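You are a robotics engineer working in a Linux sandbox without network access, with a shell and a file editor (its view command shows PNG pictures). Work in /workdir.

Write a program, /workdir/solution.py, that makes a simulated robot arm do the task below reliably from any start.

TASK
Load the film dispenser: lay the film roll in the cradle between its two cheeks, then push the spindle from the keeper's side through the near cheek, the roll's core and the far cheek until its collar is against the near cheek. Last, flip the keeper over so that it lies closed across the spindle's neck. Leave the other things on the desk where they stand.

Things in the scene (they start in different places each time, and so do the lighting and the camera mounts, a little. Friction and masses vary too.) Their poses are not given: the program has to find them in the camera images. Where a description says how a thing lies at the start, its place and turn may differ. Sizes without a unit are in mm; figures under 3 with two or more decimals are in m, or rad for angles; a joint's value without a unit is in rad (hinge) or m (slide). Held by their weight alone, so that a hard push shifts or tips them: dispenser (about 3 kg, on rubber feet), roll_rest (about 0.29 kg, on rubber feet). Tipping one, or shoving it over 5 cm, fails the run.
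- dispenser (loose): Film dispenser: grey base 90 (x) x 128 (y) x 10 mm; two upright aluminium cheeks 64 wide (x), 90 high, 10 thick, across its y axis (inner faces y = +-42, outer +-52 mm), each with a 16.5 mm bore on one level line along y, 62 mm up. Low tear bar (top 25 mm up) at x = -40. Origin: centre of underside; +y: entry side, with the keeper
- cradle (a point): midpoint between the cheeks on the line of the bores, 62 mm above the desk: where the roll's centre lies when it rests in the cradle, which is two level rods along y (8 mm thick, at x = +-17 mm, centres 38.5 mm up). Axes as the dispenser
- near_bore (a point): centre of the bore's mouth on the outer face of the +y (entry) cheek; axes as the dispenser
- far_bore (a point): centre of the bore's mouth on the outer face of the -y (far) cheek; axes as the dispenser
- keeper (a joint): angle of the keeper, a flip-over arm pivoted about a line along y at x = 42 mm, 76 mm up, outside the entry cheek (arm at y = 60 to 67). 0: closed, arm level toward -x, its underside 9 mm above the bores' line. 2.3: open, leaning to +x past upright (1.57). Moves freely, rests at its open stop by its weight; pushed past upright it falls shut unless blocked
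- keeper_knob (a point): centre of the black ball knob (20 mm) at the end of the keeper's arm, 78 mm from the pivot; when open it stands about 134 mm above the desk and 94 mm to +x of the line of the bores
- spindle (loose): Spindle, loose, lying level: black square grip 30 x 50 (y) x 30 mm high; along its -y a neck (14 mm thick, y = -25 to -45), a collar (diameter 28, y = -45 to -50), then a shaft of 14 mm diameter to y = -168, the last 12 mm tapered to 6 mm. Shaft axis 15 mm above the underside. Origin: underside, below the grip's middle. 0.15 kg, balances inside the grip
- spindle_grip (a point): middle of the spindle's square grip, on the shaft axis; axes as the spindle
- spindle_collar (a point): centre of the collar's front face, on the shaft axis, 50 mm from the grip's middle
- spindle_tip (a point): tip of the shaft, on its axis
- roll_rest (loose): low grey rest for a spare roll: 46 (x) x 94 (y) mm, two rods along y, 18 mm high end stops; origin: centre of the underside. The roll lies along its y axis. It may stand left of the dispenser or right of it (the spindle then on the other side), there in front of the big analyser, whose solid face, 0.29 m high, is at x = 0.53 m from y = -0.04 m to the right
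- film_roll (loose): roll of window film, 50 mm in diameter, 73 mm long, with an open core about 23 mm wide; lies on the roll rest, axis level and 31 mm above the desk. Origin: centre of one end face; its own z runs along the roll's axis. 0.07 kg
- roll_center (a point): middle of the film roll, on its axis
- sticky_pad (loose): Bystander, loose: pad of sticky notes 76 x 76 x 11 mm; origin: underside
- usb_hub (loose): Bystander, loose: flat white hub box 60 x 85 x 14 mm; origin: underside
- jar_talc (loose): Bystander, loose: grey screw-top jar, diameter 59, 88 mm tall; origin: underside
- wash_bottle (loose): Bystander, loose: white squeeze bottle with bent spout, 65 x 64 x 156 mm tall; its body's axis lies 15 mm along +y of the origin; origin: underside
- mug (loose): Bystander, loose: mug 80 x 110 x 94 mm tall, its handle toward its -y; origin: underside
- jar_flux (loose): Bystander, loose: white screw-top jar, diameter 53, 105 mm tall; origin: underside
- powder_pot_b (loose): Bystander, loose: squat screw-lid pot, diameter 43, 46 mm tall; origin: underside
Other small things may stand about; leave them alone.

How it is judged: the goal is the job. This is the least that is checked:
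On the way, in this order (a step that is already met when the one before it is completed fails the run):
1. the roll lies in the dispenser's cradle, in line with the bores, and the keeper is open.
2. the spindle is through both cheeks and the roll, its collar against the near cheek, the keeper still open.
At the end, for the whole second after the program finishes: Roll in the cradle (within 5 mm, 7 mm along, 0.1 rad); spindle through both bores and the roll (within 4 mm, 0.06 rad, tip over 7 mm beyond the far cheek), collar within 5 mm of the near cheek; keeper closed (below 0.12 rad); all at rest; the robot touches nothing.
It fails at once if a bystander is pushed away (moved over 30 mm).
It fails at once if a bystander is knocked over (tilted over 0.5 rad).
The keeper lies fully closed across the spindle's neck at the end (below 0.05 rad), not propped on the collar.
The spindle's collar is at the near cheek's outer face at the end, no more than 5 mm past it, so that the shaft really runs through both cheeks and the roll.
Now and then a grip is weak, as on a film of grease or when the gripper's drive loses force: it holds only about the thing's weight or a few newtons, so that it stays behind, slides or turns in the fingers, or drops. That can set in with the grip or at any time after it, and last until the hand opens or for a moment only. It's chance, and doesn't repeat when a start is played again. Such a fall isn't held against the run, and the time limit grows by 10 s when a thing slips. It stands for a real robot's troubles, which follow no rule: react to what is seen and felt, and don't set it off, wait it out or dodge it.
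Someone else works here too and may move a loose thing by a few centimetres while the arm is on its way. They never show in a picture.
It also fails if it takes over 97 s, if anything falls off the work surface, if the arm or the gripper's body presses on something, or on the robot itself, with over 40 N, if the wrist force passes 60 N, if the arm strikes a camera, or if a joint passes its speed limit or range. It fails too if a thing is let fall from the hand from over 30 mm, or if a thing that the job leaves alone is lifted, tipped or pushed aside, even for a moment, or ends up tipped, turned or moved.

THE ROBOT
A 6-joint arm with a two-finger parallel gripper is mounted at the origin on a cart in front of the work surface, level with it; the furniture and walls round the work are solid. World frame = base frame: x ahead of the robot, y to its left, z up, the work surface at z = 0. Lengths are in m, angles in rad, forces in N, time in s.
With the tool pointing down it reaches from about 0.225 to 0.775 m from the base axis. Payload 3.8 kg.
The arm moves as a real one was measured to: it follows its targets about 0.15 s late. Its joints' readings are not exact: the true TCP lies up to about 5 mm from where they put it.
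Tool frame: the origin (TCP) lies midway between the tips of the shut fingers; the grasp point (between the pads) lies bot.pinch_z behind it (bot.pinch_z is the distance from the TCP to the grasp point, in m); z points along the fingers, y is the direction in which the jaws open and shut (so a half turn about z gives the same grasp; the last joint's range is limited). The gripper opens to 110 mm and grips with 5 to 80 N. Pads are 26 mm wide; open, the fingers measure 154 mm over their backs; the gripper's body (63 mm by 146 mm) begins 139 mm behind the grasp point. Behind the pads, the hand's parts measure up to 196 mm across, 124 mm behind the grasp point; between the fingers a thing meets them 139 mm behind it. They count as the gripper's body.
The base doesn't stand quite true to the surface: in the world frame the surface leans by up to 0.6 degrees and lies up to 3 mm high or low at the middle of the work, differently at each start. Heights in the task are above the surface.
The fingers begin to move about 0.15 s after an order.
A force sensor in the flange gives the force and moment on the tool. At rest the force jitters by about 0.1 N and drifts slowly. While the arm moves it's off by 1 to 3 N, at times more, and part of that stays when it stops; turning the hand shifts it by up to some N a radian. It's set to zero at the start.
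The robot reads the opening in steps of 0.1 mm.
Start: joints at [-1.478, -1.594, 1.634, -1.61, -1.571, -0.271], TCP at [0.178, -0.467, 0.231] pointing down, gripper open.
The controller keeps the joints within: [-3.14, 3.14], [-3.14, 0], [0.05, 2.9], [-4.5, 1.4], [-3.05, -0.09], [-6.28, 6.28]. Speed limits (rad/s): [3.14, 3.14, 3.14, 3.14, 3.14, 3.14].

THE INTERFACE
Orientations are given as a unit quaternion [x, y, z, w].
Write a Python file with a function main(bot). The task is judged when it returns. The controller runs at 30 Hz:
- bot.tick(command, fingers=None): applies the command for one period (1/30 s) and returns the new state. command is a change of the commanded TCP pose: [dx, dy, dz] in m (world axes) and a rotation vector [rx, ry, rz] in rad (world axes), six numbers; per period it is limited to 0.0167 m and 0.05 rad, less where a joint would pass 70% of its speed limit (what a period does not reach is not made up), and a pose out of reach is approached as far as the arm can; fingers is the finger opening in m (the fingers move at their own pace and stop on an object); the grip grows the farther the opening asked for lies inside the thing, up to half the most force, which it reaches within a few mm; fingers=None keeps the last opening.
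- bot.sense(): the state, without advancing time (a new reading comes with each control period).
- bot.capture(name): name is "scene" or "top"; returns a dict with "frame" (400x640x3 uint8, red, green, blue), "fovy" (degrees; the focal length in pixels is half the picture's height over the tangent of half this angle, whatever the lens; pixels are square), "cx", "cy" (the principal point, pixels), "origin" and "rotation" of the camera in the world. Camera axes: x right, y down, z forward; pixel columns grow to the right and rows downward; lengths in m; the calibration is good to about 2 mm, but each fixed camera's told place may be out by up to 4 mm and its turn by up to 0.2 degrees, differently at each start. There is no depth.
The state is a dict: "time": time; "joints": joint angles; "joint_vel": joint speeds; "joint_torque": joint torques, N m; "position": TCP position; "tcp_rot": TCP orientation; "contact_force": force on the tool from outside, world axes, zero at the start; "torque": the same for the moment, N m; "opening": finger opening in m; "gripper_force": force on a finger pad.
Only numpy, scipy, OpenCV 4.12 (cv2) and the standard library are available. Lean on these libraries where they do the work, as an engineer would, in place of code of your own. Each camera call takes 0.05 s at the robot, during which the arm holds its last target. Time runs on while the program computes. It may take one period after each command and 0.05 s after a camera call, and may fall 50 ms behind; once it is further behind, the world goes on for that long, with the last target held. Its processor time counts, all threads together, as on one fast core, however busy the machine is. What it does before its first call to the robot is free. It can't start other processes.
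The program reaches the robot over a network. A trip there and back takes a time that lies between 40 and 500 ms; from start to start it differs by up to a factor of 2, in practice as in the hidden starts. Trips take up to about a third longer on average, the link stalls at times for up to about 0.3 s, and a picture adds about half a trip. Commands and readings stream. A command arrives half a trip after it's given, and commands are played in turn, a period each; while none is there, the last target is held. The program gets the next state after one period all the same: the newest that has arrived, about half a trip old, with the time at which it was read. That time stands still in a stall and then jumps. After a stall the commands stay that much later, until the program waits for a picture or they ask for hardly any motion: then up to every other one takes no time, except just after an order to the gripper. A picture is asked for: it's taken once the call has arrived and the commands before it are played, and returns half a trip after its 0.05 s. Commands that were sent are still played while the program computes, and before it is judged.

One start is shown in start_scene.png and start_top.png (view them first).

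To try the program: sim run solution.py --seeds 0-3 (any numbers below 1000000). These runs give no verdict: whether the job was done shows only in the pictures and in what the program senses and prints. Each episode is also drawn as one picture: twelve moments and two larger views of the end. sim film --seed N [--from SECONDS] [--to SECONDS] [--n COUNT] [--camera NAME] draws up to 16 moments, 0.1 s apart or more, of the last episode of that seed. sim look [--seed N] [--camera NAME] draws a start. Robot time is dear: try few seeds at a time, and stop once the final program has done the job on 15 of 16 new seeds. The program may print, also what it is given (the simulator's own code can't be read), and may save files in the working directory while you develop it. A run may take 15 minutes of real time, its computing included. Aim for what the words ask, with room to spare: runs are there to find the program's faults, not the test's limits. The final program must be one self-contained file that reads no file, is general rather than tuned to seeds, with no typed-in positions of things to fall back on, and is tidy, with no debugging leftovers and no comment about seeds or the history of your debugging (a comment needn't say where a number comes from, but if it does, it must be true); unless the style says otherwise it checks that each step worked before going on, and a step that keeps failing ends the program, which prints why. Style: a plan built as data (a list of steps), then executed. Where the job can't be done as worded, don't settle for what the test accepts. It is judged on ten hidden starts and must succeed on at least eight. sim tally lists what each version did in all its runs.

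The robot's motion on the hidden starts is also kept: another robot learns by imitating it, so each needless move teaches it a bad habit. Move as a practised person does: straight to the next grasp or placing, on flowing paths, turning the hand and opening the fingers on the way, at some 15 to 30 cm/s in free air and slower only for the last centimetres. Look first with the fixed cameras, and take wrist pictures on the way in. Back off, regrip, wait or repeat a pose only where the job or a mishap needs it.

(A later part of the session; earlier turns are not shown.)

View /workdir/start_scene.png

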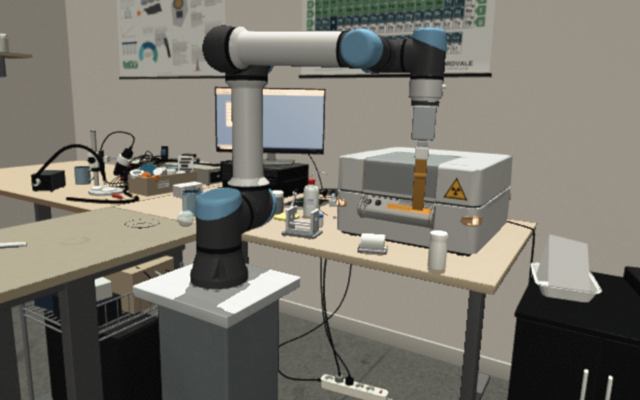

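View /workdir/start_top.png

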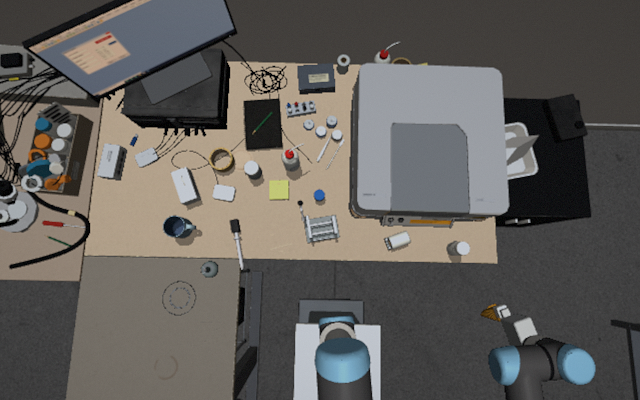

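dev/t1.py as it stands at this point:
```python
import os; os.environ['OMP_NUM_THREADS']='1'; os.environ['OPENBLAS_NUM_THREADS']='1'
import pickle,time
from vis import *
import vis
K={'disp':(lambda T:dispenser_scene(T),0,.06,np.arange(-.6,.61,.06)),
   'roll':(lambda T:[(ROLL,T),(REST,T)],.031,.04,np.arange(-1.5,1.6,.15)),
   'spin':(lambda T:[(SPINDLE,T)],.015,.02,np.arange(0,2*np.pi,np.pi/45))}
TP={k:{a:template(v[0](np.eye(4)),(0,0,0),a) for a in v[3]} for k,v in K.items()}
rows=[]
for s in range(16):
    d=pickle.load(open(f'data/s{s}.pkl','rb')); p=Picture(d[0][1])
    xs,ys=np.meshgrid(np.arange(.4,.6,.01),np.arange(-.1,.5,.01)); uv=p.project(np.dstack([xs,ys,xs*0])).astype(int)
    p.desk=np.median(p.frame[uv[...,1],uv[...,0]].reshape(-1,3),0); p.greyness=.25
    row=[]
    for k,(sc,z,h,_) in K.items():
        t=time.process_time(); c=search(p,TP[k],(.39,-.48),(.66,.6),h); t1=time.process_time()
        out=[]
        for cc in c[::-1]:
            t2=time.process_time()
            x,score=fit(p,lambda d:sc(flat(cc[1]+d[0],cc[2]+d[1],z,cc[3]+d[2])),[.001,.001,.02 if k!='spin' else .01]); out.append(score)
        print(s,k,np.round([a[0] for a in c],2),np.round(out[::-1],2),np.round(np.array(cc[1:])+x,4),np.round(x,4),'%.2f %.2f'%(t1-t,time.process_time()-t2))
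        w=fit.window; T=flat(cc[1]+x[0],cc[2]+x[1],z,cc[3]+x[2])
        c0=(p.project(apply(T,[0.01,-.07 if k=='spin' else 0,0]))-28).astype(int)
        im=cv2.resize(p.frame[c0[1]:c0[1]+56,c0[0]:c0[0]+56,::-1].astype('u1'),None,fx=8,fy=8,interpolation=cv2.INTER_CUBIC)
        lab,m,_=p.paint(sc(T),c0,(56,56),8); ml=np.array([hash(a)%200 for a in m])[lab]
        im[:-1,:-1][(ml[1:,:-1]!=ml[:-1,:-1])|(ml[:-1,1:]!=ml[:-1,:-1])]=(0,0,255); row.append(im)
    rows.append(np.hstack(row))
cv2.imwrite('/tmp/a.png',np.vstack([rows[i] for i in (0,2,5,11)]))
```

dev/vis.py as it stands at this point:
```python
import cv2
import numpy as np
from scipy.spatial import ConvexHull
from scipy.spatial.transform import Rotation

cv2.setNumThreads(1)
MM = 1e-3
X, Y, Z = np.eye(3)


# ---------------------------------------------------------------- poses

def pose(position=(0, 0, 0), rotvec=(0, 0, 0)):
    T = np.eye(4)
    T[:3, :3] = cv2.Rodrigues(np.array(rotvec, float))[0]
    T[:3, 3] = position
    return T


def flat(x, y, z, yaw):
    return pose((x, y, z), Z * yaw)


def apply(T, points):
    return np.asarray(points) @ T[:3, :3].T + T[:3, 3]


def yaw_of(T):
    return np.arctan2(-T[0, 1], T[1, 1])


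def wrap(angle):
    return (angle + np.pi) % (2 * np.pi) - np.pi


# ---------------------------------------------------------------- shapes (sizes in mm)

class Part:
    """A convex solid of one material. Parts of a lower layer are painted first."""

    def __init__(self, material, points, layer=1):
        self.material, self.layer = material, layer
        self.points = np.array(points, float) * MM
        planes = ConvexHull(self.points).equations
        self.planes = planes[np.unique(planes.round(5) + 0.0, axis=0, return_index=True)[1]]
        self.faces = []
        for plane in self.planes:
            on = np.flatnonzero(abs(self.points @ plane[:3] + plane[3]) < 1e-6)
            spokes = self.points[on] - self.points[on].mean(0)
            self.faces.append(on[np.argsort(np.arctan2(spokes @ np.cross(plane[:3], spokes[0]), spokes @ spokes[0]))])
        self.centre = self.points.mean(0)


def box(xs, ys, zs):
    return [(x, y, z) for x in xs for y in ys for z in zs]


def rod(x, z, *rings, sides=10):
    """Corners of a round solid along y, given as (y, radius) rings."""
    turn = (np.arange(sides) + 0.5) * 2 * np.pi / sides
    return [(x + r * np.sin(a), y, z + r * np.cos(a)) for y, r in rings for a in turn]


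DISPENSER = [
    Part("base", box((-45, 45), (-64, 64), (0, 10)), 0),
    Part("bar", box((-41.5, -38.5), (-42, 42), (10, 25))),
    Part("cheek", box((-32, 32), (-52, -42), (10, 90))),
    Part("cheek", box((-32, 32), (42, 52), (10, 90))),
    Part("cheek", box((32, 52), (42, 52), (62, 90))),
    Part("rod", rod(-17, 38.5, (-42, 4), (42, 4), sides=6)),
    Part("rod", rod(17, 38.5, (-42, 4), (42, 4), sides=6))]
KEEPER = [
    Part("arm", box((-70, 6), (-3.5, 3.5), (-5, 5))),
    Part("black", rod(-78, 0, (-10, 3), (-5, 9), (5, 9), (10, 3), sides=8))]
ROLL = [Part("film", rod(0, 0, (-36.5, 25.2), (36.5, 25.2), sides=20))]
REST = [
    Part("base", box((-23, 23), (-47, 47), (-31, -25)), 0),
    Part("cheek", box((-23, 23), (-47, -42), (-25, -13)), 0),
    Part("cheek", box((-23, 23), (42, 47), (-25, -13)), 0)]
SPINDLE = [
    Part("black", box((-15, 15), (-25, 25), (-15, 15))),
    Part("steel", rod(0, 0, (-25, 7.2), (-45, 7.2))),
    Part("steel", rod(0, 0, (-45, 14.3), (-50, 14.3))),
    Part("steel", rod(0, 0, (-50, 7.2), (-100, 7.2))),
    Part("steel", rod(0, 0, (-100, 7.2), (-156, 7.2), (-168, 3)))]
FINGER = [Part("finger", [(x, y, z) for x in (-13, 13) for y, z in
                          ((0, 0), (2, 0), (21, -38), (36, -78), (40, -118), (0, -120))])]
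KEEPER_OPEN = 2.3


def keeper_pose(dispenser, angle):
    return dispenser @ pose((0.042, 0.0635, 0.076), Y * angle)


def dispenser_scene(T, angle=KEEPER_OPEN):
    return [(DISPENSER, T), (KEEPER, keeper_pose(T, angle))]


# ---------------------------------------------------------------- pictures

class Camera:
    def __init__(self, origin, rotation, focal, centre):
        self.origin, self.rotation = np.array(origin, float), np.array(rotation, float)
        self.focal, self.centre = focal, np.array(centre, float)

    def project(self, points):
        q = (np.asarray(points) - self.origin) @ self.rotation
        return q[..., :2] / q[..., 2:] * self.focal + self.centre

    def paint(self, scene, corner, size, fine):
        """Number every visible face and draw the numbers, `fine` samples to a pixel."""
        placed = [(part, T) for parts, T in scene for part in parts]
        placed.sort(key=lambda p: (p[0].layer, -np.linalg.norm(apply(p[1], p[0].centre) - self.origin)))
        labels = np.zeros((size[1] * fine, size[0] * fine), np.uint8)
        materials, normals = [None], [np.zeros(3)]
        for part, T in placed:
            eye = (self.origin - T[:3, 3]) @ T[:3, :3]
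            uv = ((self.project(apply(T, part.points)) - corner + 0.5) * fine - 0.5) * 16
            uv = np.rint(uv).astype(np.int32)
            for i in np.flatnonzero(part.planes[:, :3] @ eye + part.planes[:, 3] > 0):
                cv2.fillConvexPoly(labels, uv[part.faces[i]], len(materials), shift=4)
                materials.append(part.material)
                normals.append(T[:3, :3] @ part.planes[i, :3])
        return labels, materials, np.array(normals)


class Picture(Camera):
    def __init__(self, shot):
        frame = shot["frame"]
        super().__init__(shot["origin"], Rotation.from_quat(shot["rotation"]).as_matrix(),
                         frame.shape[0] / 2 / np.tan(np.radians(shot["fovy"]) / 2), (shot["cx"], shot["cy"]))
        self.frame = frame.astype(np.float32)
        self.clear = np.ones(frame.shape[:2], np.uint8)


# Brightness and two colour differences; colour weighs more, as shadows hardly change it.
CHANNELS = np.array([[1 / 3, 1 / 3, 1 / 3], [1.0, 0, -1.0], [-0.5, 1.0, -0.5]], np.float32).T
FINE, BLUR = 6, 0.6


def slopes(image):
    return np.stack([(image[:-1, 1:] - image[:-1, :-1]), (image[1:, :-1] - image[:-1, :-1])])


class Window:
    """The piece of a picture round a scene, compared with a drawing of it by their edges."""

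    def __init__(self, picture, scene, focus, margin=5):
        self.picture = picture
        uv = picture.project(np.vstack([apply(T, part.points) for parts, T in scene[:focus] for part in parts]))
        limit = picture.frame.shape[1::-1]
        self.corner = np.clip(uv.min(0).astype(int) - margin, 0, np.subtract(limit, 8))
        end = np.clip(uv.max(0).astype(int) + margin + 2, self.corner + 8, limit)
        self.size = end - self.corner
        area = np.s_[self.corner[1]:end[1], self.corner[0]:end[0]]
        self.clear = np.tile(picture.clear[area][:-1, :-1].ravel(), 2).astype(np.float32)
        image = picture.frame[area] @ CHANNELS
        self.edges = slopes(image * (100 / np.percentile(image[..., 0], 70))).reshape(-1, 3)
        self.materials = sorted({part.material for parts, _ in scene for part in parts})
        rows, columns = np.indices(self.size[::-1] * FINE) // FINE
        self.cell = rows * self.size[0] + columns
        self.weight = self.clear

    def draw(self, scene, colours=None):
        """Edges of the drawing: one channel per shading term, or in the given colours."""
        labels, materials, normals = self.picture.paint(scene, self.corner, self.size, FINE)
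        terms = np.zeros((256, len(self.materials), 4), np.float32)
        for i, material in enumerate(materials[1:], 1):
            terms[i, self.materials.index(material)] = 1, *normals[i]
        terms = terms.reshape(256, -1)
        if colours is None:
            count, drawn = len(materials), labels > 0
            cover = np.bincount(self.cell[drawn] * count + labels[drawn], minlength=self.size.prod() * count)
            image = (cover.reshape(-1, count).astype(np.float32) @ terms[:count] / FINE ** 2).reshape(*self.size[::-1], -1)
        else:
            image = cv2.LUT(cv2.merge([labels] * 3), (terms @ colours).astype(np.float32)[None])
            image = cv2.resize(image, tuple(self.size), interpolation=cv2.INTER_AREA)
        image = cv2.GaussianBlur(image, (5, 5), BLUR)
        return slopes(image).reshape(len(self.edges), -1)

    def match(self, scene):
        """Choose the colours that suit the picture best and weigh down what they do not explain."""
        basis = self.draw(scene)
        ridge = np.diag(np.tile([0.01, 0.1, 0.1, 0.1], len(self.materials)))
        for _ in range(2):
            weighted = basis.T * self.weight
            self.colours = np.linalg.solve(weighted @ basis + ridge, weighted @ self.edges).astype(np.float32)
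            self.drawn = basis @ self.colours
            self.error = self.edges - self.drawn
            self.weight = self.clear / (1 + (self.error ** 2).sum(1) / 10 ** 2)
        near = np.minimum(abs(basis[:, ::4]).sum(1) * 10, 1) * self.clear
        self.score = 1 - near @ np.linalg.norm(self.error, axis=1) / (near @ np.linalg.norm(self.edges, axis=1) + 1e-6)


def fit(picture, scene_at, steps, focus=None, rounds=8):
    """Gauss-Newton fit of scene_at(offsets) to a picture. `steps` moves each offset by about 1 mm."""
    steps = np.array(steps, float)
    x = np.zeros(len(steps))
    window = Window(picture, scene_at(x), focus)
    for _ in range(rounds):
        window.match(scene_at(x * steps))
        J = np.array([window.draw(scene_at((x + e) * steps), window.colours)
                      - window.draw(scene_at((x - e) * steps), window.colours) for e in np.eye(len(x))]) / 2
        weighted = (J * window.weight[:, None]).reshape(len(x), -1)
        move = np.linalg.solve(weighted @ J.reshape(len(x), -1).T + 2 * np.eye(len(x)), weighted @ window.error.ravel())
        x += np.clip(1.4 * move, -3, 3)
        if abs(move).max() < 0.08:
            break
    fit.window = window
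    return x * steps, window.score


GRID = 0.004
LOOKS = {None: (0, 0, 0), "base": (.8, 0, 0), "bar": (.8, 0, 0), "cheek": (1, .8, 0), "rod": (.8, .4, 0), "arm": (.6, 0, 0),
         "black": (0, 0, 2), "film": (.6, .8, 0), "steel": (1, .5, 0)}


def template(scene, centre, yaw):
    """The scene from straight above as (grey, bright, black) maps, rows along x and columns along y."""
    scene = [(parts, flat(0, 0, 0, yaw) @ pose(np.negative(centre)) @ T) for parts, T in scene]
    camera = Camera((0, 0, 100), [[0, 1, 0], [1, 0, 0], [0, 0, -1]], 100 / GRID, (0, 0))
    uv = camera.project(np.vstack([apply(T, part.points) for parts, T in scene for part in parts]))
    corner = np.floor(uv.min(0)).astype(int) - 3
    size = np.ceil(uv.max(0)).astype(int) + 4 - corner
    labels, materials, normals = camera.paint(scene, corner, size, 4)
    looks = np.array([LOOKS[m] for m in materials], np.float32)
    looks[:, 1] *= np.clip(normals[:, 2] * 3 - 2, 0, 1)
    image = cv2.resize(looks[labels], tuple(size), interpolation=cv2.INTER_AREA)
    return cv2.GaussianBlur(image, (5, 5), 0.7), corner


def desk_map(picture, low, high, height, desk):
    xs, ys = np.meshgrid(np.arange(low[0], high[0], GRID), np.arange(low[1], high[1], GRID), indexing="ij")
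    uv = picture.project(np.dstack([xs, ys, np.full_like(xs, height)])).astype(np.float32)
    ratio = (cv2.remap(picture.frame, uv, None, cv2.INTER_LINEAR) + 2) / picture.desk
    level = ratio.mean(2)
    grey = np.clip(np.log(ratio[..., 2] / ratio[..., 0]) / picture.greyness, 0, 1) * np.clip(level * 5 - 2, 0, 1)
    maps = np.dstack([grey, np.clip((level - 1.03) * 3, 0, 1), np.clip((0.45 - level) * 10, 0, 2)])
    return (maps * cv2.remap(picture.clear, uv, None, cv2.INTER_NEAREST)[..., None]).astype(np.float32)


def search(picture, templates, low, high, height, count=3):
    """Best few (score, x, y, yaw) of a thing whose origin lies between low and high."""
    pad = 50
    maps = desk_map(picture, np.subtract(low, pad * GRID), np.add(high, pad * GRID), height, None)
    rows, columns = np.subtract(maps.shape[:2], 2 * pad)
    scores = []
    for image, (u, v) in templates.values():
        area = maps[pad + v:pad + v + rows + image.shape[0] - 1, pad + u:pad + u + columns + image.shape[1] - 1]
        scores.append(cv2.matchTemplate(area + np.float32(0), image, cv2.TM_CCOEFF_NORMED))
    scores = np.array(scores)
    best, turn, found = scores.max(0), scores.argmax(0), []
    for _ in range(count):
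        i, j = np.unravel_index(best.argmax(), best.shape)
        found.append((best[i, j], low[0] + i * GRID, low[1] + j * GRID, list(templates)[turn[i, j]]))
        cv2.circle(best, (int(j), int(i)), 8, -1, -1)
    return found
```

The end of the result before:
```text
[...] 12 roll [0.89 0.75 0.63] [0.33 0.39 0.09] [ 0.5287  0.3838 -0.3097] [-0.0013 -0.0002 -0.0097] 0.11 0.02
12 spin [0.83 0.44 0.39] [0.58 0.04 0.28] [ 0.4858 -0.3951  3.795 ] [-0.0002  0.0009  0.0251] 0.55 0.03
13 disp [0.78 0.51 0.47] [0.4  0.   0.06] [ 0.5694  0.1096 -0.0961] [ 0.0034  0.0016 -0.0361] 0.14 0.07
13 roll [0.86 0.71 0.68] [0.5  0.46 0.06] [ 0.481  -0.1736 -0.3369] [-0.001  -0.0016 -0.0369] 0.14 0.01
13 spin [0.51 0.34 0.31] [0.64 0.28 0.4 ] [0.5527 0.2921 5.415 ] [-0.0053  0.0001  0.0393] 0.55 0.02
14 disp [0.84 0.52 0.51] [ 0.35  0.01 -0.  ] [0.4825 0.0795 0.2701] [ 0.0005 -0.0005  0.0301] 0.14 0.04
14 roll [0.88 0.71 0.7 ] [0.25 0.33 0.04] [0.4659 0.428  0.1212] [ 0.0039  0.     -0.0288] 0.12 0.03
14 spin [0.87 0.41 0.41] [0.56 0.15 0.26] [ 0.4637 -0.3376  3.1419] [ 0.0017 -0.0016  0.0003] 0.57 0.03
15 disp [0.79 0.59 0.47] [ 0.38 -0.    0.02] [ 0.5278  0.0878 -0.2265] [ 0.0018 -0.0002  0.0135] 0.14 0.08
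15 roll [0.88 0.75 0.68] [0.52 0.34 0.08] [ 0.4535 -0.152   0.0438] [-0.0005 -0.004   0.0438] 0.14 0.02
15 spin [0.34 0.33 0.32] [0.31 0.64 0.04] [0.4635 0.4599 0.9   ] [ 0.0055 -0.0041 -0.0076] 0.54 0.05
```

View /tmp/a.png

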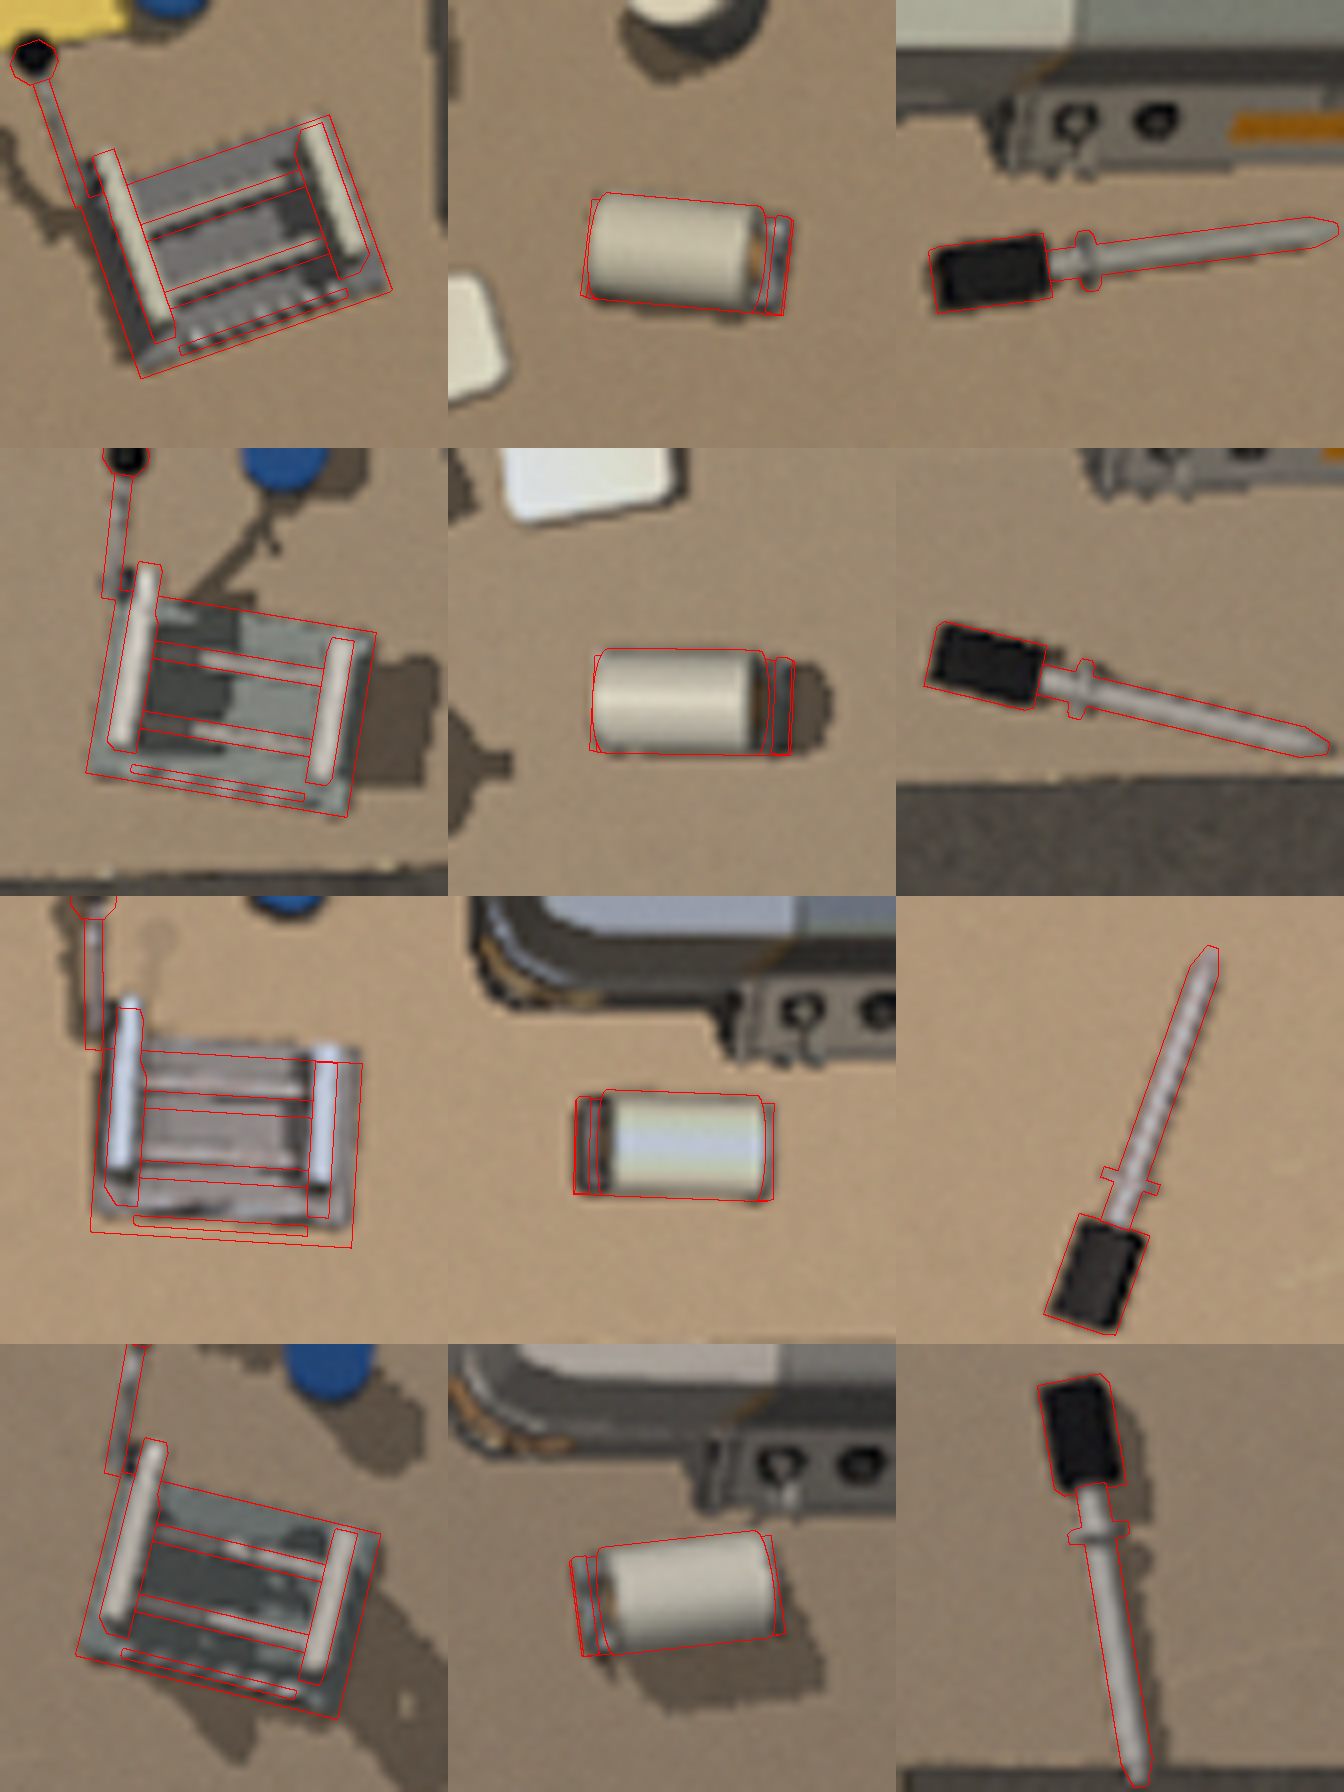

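```bash
cd /workdir; cat > dev/t2.py <<'E'
exec(open('dev/t1.py').read().split('rows=[]')[0])
rows=[];acc={};
for s in range(16):
    d=pickle.load(open(f'data/s{s}.pkl','rb')); p=Picture(d[0][1])
    xs,ys=np.meshgrid(np.arange(.4,.6,.01),np.arange(-.1,.5,.01)); uv=p.project(np.dstack([xs,ys,xs*0])).astype(int)
    p.desk=np.median(p.frame[uv[...,1],uv[...,0]].reshape(-1,3),0); p.greyness=.25
    if s in(3,13,15,6): rows.append(cv2.resize(np.clip(desk_map(p,(.35,-.5),(.75,.7),.02,0)[::-1,::-1]*200,0,255),None,fx=4,fy=4))
    if s==5: continue
    for k in ('disp','roll'):
        sc,z,h,_=K[k]; cc=search(p,TP[k],(.39,-.48),(.66,.6),h)[0]
        x,score=fit(p,lambda d:sc(flat(cc[1]+d[0],cc[2]+d[1],z,cc[3]+d[2])),[.001,.001,.02]);T=flat(cc[1]+x[0],cc[2]+x[1],z,cc[3]+x[2])
        for hh in ((.01,.09) if k=='disp' else (-.015,)):
            a,b=np.meshgrid(np.arange(.12,-.07,-.00025),np.arange(.085,-.075,-.00025),indexing='ij')
            if k=='roll' and T[1,3]<.1: b=-b
            acc.setdefault((k,hh),[]).append(cv2.remap(p.frame/p.desk*[150,135,110],p.project(apply(T,np.dstack([a,b,a*0+hh]))).astype('f4'),None,cv2.INTER_LANCZOS4))
cv2.imwrite('/tmp/a.png',np.vstack(rows))
o=[]
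for v in acc.values():
    im=np.clip(np.mean(v,0)[...,::-1]*1.3,0,255).astype('u1').copy()
    for x in range(-60,121,20):
        for y in range(-60,81,20): cv2.circle(im,((85-y)*4,(120-x)*4),2 if x or y else 4,(0,0,255),-1)
    o.append(im)
cv2.imwrite('/tmp/b.png',np.hstack(o))
E
python3 dev/t2.py
```

View /tmp/a.png

View /tmp/b.png

```text
[ WARN:0@8.419] global loadsave.cpp:1063 imwrite_ Unsupported depth image for selected encoder is fallbacked to CV_8U.
```

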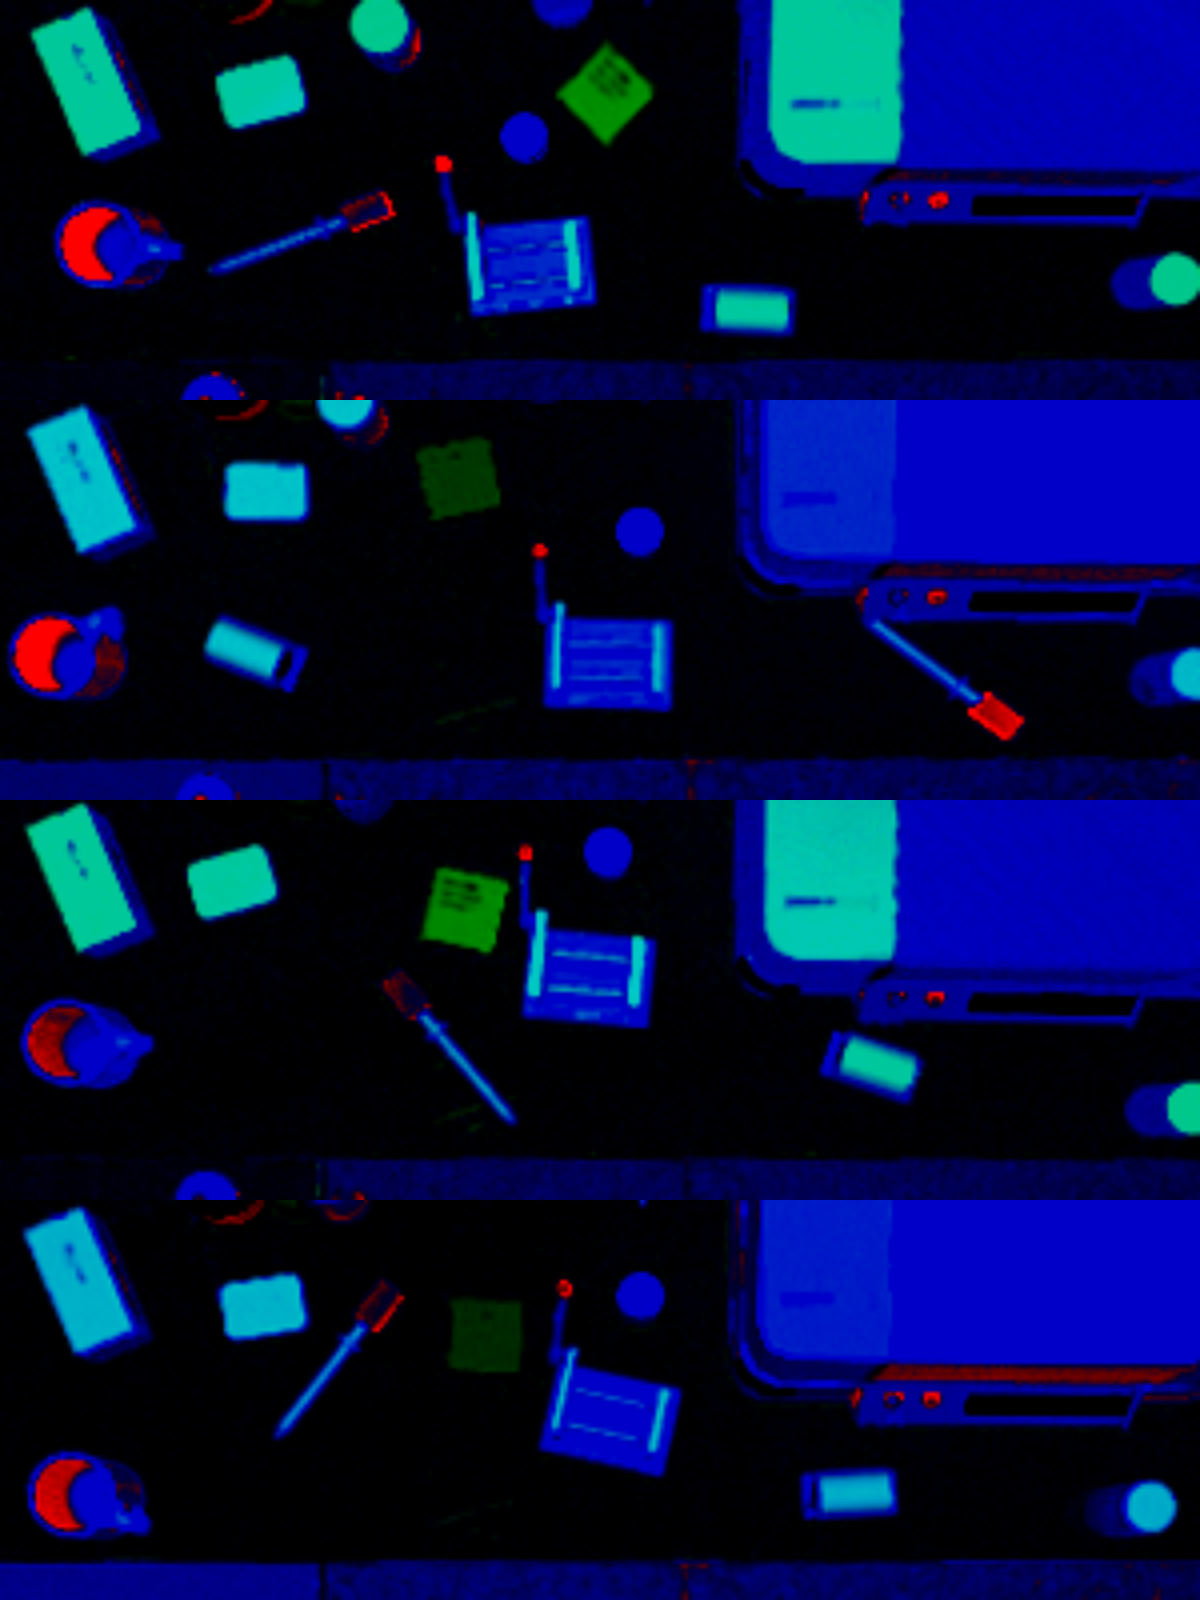

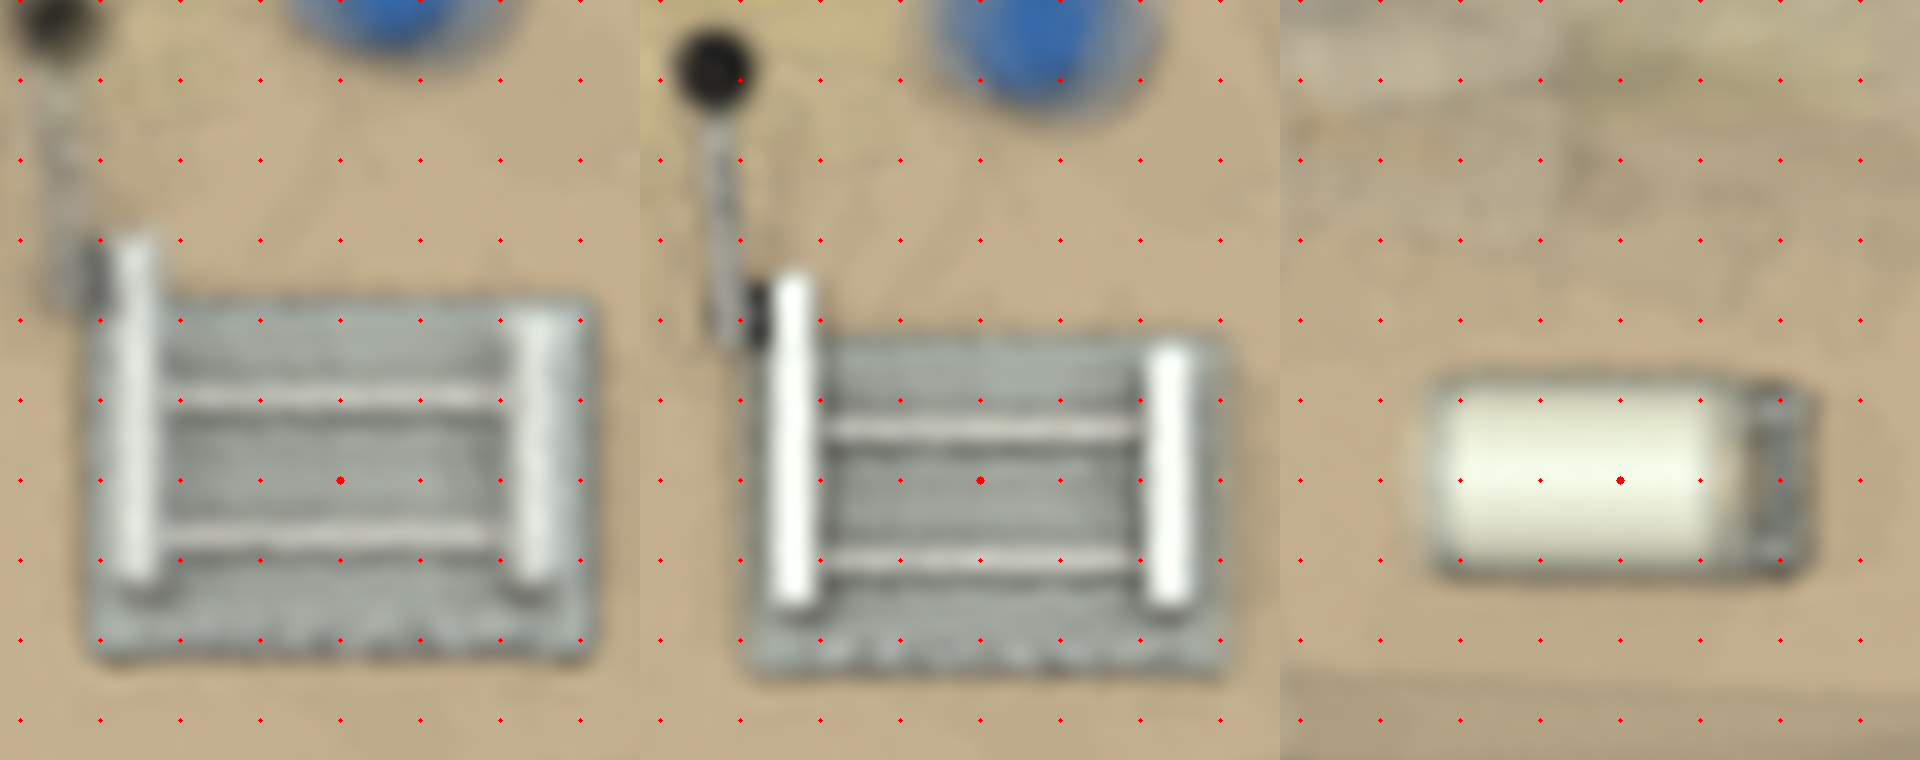

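```bash
cd /workdir; python3 - <<'E'
s=open('dev/vis.py').read()
s=s[:s.index('GRID = 0.004')]
s=s.replace('''    Part("rod", rod(-17,''','''    Part("hub", rod(42, 76, (52, 8), (60, 8), sides=8)),
    Part("rod", rod(-17,''')
s=s.replace('''        self.clear = np.ones(frame.shape[:2], np.uint8)
''','''        self.clear = np.ones(frame.shape[:2], np.uint8)

    def looks(self):
        """Maps of how grey, how bright and how dark each pixel is beside the desk's own colour."""
        (u0, v0), (u1, v1) = np.sort(self.project([(*DESK[0], 0), (*DESK[1], 0)]).astype(int), axis=0)
        patch = np.s_[v0:v1, u0:u1]
        ratio = (self.frame + 2) / np.median(self.frame[patch][self.clear[patch] > 0][::5] + 2, axis=0)
        level = ratio @ CHANNELS[:, 0]
        maps = np.dstack([np.log(ratio[..., 2] / ratio[..., 0]) * 4, (level - 1.03) * 3, (0.65 - level) * 4])
        return (np.clip(maps, 0, 1) * self.clear[..., None]).astype(np.float32)
''')
s=s.replace('KEEPER_OPEN = 2.3','KEEPER_OPEN = 2.3\nDESK = (0.39, -0.5), (0.68, 0.62)')
s+='''LOOKS = {None: (0, 0, 0), "base": (.9, 0, .1), "bar": (.9, 0, 0), "cheek": (1, .8, 0), "rod": (.8, .4, 0),
         "arm": (.7, 0, 0), "hub": (.7, 0, .6), "black": (.6, 0, 1), "film": (.6, .8, 0), "core": (0, 0, .2),
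         "steel": (1, .5, 0)}


def search(picture, maps, scene_at, centre, reach, yaws, shrink=1, count=1):
    """Template search for scene_at(pose) within `reach` (x, y) of `centre`; gives the best (score, pose) pairs."""
    maps = cv2.copyMakeBorder(maps, 0, 0, 0, 0, cv2.BORDER_CONSTANT)
    corners = picture.project(centre + np.array(box((-reach[0], reach[0]), (-reach[1], reach[1]), (0,))))
    middle = picture.project(centre)
    low = np.floor((corners.min(0) - middle) / shrink).astype(int) * shrink
    high = np.ceil((corners.max(0) - middle) / shrink).astype(int) * shrink
    scores = []
    for yaw in yaws:
        scene = scene_at(flat(*centre, yaw))
        uv = picture.project(np.vstack([apply(T, part.points) for parts, T in scene for part in parts]))
        corner = uv.min(0).astype(int) - 3
        cells = (uv.max(0).astype(int) + 5 - corner) // shrink + 1
        labels, materials, normals = picture.paint(scene, corner, cells * shrink, 4)
        looks = np.array([LOOKS[m] for m in materials], np.float32)
        looks[:, 1] *= np.clip(normals[:, 2] * 3 - 2, 0, 1)
        template = cv2.resize(looks[labels], tuple(cells), interpolation=cv2.INTER_AREA)
        size = cells * shrink + high - low
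        area = cv2.warpAffine(maps, np.c_[np.eye(2), -(corner + low)], tuple(size), flags=cv2.INTER_NEAREST)
        area = cv2.resize(area, tuple(size // shrink), interpolation=cv2.INTER_AREA)
        area, template = (cv2.GaussianBlur(image, (3, 3), 0.6) for image in (area, template))
        scores.append(cv2.matchTemplate(area, template, cv2.TM_CCOEFF_NORMED))
    best, turn, found = np.max(scores, 0), np.argmax(scores, 0), []
    for _ in range(count):
        v, u = np.unravel_index(best.argmax(), best.shape)
        found.append((best[v, u], flat(*picture.point_at(middle + low + np.array([u, v]) * shrink, centre[2]), yaws[turn[v, u]])))
        cv2.circle(best, (int(u), int(v)), 8 // shrink, -1, -1)
    return found
'''
s=s.replace('''    def paint(self''','''    def point_at(self, pixel, height):
        ray = self.rotation @ np.append((pixel - self.centre) / self.focal, 1)
        return self.origin + ray * (height - self.origin[2]) / ray[2]

    def paint(self''')
s=s.replace('    maps = cv2.copyMakeBorder(maps, 0, 0, 0, 0, cv2.BORDER_CONSTANT)\n','')
open('dev/vis.py','w').write(s)
E
cat > dev/t3.py <<'E'
import os; os.environ['OMP_NUM_THREADS']='1'; os.environ['OPENBLAS_NUM_THREADS']='1'
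import pickle,time
from vis import *
import vis
K={'disp':(lambda T:dispenser_scene(T),0,np.arange(-.6,.61,.15),.04),
   'roll':(lambda T:[(ROLL,T),(REST,T)],.031,np.arange(-1.5,1.6,.25),.08),
   'spin':(lambda T:[(SPINDLE,T)],.015,np.arange(0,2*np.pi,np.pi/24),.04)}
P={}
for s in range(16):
    d=pickle.load(open(f'data/s{s}.pkl','rb')); p=Picture(d[0][1]); t=time.process_time();m=p.looks(); 
    for k,(sc,z,yaws,dy) in K.items():
        c=search(p,m,sc,np.array([.53,.06,z]),(.15,.56),yaws,2,3); t1=time.process_time()
        c2=[search(p,m,sc,T[:3,3],(.012,.012),yaw_of(T)+dy*np.arange(-2,3))[0] for _,T in c]
        T=max(c2,key=lambda a:a[0])[1]
        x,score=fit(p,lambda d:sc(T@flat(d[0],d[1],0,d[2])),[.001,.001,.02 if k!='spin' else .01])
        T=T@flat(x[0],x[1],0,x[2]);P[s,k]=T
        print(s,k,np.round([a[0] for a in c],2),np.round([a[0] for a in c2],2),round(score,2),T[:2,3].round(4),round(yaw_of(T),3),np.round(x,4),'%.2f %.2f'%(t1-t,time.process_time()-t1)); t=time.process_time()
pickle.dump(P,open('data/P.pkl','wb'))
E
python3 dev/t3.py
cat > dev/t4.py <<'E'
import os; os.environ['OMP_NUM_THREADS']='1'; os.environ['OPENBLAS_NUM_THREADS']='1'
import pickle,time
from vis import *
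import vis
P=pickle.load(open('data/P.pkl','rb')); pics=[Picture(pickle.load(open(f'data/s{s}.pkl','rb'))[0][1]) for s in range(16)]
def ev(L=36.5,rc=14,y0=42,rx=16,zb=6,rr=3,blur=.6):
    vis.BLUR=blur
    roll=[Part("film", rod(0, 0, (-L, 25.2), (L, 25.2), sides=20))]+[Part("core", rod(0, 0, (s*(L-.2), rc), (s*36.5, rc))) for s in (1,-1)]
    rest=[Part("base", box((-23, 23), (-47, 47), (-31, -31+zb)), -2)]+[Part("stop", box((-23, 23), (s*y0,s*47), (-31+zb, -13)), 0) for s in (1,-1)]+[Part("rod",rod(s*rx,-23,(-y0,rr),(y0,rr),sides=6),-1) for s in (1,-1)]
    o=[]
    for s in range(16):
        T=P[s,'roll']; sg=np.sign(T[1,3]-.08)
        x,sc=fit(pics[s],lambda d:[(roll,T@flat(d[0],d[1],0,d[2])),(rest,T@flat(d[0],d[3],0,d[2]))],[.001,.001,.02,.001],rounds=12); o.append([sc,x[1]*sg*1e3,x[3]*sg*1e3,(x[1]-x[3])*sg*1e3,x[2]])
    return np.mean(o,0).round(3),np.std(o,0).round(3)
for kw in [{},dict(L=35.5),dict(L=35),dict(L=34),dict(L=33),dict(L=35,y0=39),dict(L=35,y0=44),dict(L=35,rc=12),dict(L=35,blur=.4),dict(L=35,blur=.5),dict(L=35,blur=.75)]: print(kw,*ev(**kw))
E
python3 dev/t4.py
```

```text
0 disp [0.93 0.61 0.58] [0.91 0.57 0.54] 0.43 [0.5694 0.0663] 0.311 [ 0.     -0.0007  0.0113] 0.06 0.09
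0 roll [0.88 0.83 0.76] [0.92 0.74 0.74] 0.37 [0.5678 0.3728] -0.117 [-0.0026  0.0013  0.0532] 0.05 0.06
0 spin [0.96 0.61 0.53] [0.94 0.8  0.75] 0.59 [ 0.4727 -0.1515] 0.108 [ 0.0005  0.0015 -0.0225] 0.18 0.06
1 disp [0.81 0.56 0.54] [0.85 0.53 0.51] 0.38 [0.545 0.177] -0.244 [-0.0002  0.0001 -0.0141] 0.04 0.07
1 roll [0.94 0.79 0.77] [0.93 0.7  0.75] 0.38 [ 0.4714 -0.0109] 0.287 [-0.0017  0.0015 -0.0432] 0.03 0.04
1 spin [0.93 0.64 0.49] [0.94 0.84 0.73] 0.53 [0.523  0.4932] -0.098 [-0.0013 -0.002  -0.0068] 0.13 0.05
2 disp [0.84 0.61 0.57] [0.85 0.51 0.53] 0.4 [0.4721 0.0749] -0.197 [ 0.0006  0.0013 -0.0069] 0.04 0.07
2 roll [0.83 0.82 0.74] [0.75 0.88 0.74] 0.42 [0.5126 0.4089] -0.046 [-0.0007  0.      0.0444] 0.03 0.03
2 spin [0.86 0.55 0.49] [0.86 0.71 0.7 ] 0.52 [ 0.4458 -0.103 ] -0.265 [-0.0017  0.0004 -0.0036] 0.13 0.05
3 disp [0.89 0.64 0.6 ] [0.91 0.54 0.68] 0.38 [0.4812 0.1688] 0.102 [ 0.0006 -0.0015 -0.0082] 0.04 0.07
3 roll [0.92 0.82 0.76] [0.92 0.75 0.74] 0.51 [ 0.4376 -0.0501] -0.052 [ 0.0008 -0.0012  0.0285] 0.03 0.03
3 spin [0.92 0.59 0.5 ] [0.92 0.79 0.71] 0.47 [0.5364 0.3319] -2.772 [ 0.0013  0.0002 -0.0229] 0.13 0.04
4 disp [0.86 0.63 0.61] [0.87 0.58 0.53] 0.38 [0.5401 0.174 ] -0.209 [-0.0008 -0.0022  0.0209] 0.04 0.09
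4 roll [0.92 0.85 0.77] [0.9  0.77 0.74] 0.4 [ 0.4339 -0.0307] -0.056 [0.0006 0.     0.0242] 0.03 0.02
4 spin [0.94 0.57 0.49] [0.95 0.82 0.74] 0.6 [0.4551 0.264 ] 3.04 [ 0.0013 -0.0001 -0.011 ] 0.14 0.04
5 disp [0.87 0.64 0.63] [0.87 0.54 0.58] 0.43 [0.5663 0.1138] -0.082 [-0.0005 -0.0011 -0.0023] 0.04 0.06
5 roll [0.89 0.85 0.71] [0.87 0.76 0.68] 0.52 [ 0.4819 -0.1348] -0.06 [0.0019 0.0003 0.0198] 0.03 0.03
5 spin [0.89 0.53 0.51] [0.9  0.46 0.68] 0.52 [0.43   0.3531] 1.236 [-0.001   0.0044  0.0177] 0.14 0.04
6 disp [0.91 0.67 0.63] [0.91 0.55 0.59] 0.4 [0.484  0.0902] -0.028 [-0.0018 -0.0005  0.0118] 0.04 0.10
6 roll [0.89 0.82 0.78] [0.92 0.76 0.75] 0.47 [0.4948 0.4448] -0.387 [-0.0022 -0.0029  0.0329] 0.03 0.03
6 spin [0.7  0.49 0.43] [0.74 0.45 0.38] 0.61 [ 0.4313 -0.2985] 2.505 [ 0.0038 -0.0021 -0.033 ] 0.14 0.05
7 disp [0.86 0.62 0.61] [0.88 0.57 0.54] 0.41 [0.4679 0.047 ] -0.118 [-0.0003  0.0014 -0.0084] 0.04 0.08
7 roll [0.93 0.84 0.67] [0.92 0.75 0.65] 0.49 [0.4892 0.3177] -0.185 [ 0.0004  0.0016 -0.0153] 0.03 0.03
7 spin [0.7  0.44 0.44] [0.7  0.57 0.56] 0.59 [ 0.4894 -0.1857] 2.834 [ 0.0003 -0.0063 -0.0062] 0.14 0.06
8 disp [0.93 0.62 0.55] [0.94 0.57 0.66] 0.4 [0.5338 0.0766] 0.22 [-0.0003  0.0011 -0.0001] 0.04 0.06
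8 roll [0.91 0.84 0.77] [0.9  0.76 0.75] 0.51 [ 0.4769 -0.2225] -0.253 [ 0.0007 -0.0003 -0.0827] 0.03 0.03
8 spin [0.64 0.51 0.46] [0.59 0.53 0.4 ] 0.49 [0.4699 0.3943] 2.559 [ 0.0003 -0.0016 -0.0994] 0.13 0.06
9 disp [0.93 0.63 0.61] [0.93 0.72 0.57] 0.41 [0.4976 0.1184] 0.214 [-0.0003 -0.0003 -0.0058] 0.04 0.06
9 roll [0.89 0.81 0.75] [0.9  0.73 0.73] 0.48 [0.5017 0.4857] -0.392 [-0.0014  0.001   0.0276] 0.03 0.04
9 spin [0.62 0.44 0.43] [0.61 0.4  0.38] 0.49 [ 0.4435 -0.1187] 2.716 [ 0.0006 -0.0032  0.0068] 0.13 0.07
10 disp [0.86 0.7  0.57] [0.88 0.57 0.64] 0.46 [0.4938 0.0565] -0.115 [-0.0004 -0.0006 -0.0345] 0.04 0.07
10 roll [0.89 0.8  0.77] [0.92 0.71 0.75] 0.52 [0.5434 0.3906] -0.019 [0.0002 0.0012 0.0614] 0.03 0.03
10 spin [0.89 0.53 0.52] [0.93 0.82 0.74] 0.55 [ 0.4219 -0.3141] -3.122 [-0.     -0.0008  0.0191] 0.13 0.04
11 disp [0.85 0.61 0.56] [0.88 0.51 0.53] 0.44 [0.5175 0.0928] -0.23 [-0.0001 -0.0019 -0.0001] 0.04 0.09
11 roll [0.87 0.8  0.77] [0.86 0.72 0.73] 0.39 [ 0.4802 -0.1514] 0.118 [-0.0029 -0.0005  0.0278] 0.03 0.04
11 spin [0.81 0.51 0.5 ] [0.83 0.68 0.74] 0.5 [0.5369 0.2968] -1.366 [ 0.0006  0.0014 -0.0065] 0.14 0.03
12 disp [0.87 0.6  0.59] [0.88 0.54 0.52] 0.4 [0.5237 0.0928] -0.147 [-0.0016  0.001   0.0032] 0.04 0.09
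12 roll [0.92 0.83 0.73] [0.93 0.74 0.72] 0.48 [0.5315 0.3912] -0.313 [-0.002   0.0009  0.0174] 0.04 0.04
12 spin [0.63 0.51 0.43] [0.65 0.45 0.42] 0.6 [ 0.4854 -0.3954] -2.487 [-0.0008 -0.0035  0.0005] 0.15 0.08
13 disp [0.87 0.67 0.6 ] [0.88 0.56 0.65] 0.47 [0.5703 0.1095] -0.1 [ 0.0002 -0.0004  0.0096] 0.04 0.06
13 roll [0.92 0.81 0.73] [0.9  0.74 0.74] 0.5 [ 0.481  -0.1735] -0.337 [ 0.0013  0.     -0.0074] 0.04 0.03
13 spin [0.84 0.5  0.44] [0.85 0.8  0.41] 0.64 [0.5525 0.2922] -0.867 [-0.0037 -0.004   0.0488] 0.13 0.05
14 disp [0.94 0.67 0.58] [0.94 0.56 0.79] 0.36 [0.4808 0.079 ] 0.271 [ 0.0001 -0.0016  0.0114] 0.04 0.08
14 roll [0.88 0.82 0.74] [0.9  0.73 0.72] 0.38 [0.464  0.4348] 0.121 [ 0.0045  0.0006 -0.0495] 0.03 0.05
14 spin [0.9  0.58 0.51] [0.94 0.81 0.71] 0.56 [ 0.4637 -0.3376] -3.141 [-0.0002  0.0009  0.0007] 0.13 0.04
15 disp [0.88 0.67 0.65] [0.89 0.57 0.61] 0.45 [0.5286 0.0875] -0.227 [-0.0017  0.0001 -0.007 ] 0.04 0.09
15 roll [0.91 0.83 0.71] [0.9  0.76 0.7 ] 0.52 [ 0.4534 -0.152 ] 0.044 [ 0.0001 -0.0003 -0.0364] 0.03 0.03
15 spin [0.56 0.49 0.43] [0.54 0.43 0.42] 0.15 [0.641  0.3173] 0.633 [-0.0013 -0.0017  0.24  ] 0.13 0.06
{} [ 0.509  0.065 -0.11   0.176  0.002] [0.054 0.113 0.331 0.361 0.007]
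{'L': 35.5} [ 0.515 -0.253 -0.172 -0.081  0.001] [0.054 0.586 0.299 0.705 0.006]
{'L': 35} [ 0.506 -0.254 -0.188 -0.067  0.003] [0.051 0.532 0.382 0.697 0.007]
{'L': 34} [ 0.478 -0.227 -0.215 -0.012  0.002] [0.045 0.876 0.453 0.972 0.008]
{'L': 33} [ 0.456  0.265 -0.112  0.377  0.001] [0.049 1.613 0.382 1.49  0.008]
{'L': 35, 'y0': 39} [ 0.504 -0.312 -0.222 -0.09   0.002] [0.049 0.548 0.655 0.686 0.007]
{'L': 35, 'y0': 44} [ 0.502 -0.325 -0.089 -0.236  0.002] [0.045 0.882 0.655 0.924 0.007]
{'L': 35, 'rc': 12} [ 0.506 -0.373 -0.182 -0.192  0.003] [0.053 0.499 0.4   0.724 0.007]
{'L': 35, 'blur': 0.4} [ 0.504 -0.172 -0.231  0.059  0.002] [0.053 0.643 0.353 0.733 0.006]
{'L': 35, 'blur': 0.5} [ 0.511 -0.192 -0.283  0.09   0.003] [0.05  0.547 0.396 0.709 0.006]
{'L': 35, 'blur': 0.75} [ 0.464 -0.422  0.117 -0.539  0.002] [0.046 0.483 0.677 0.882 0.008]
```

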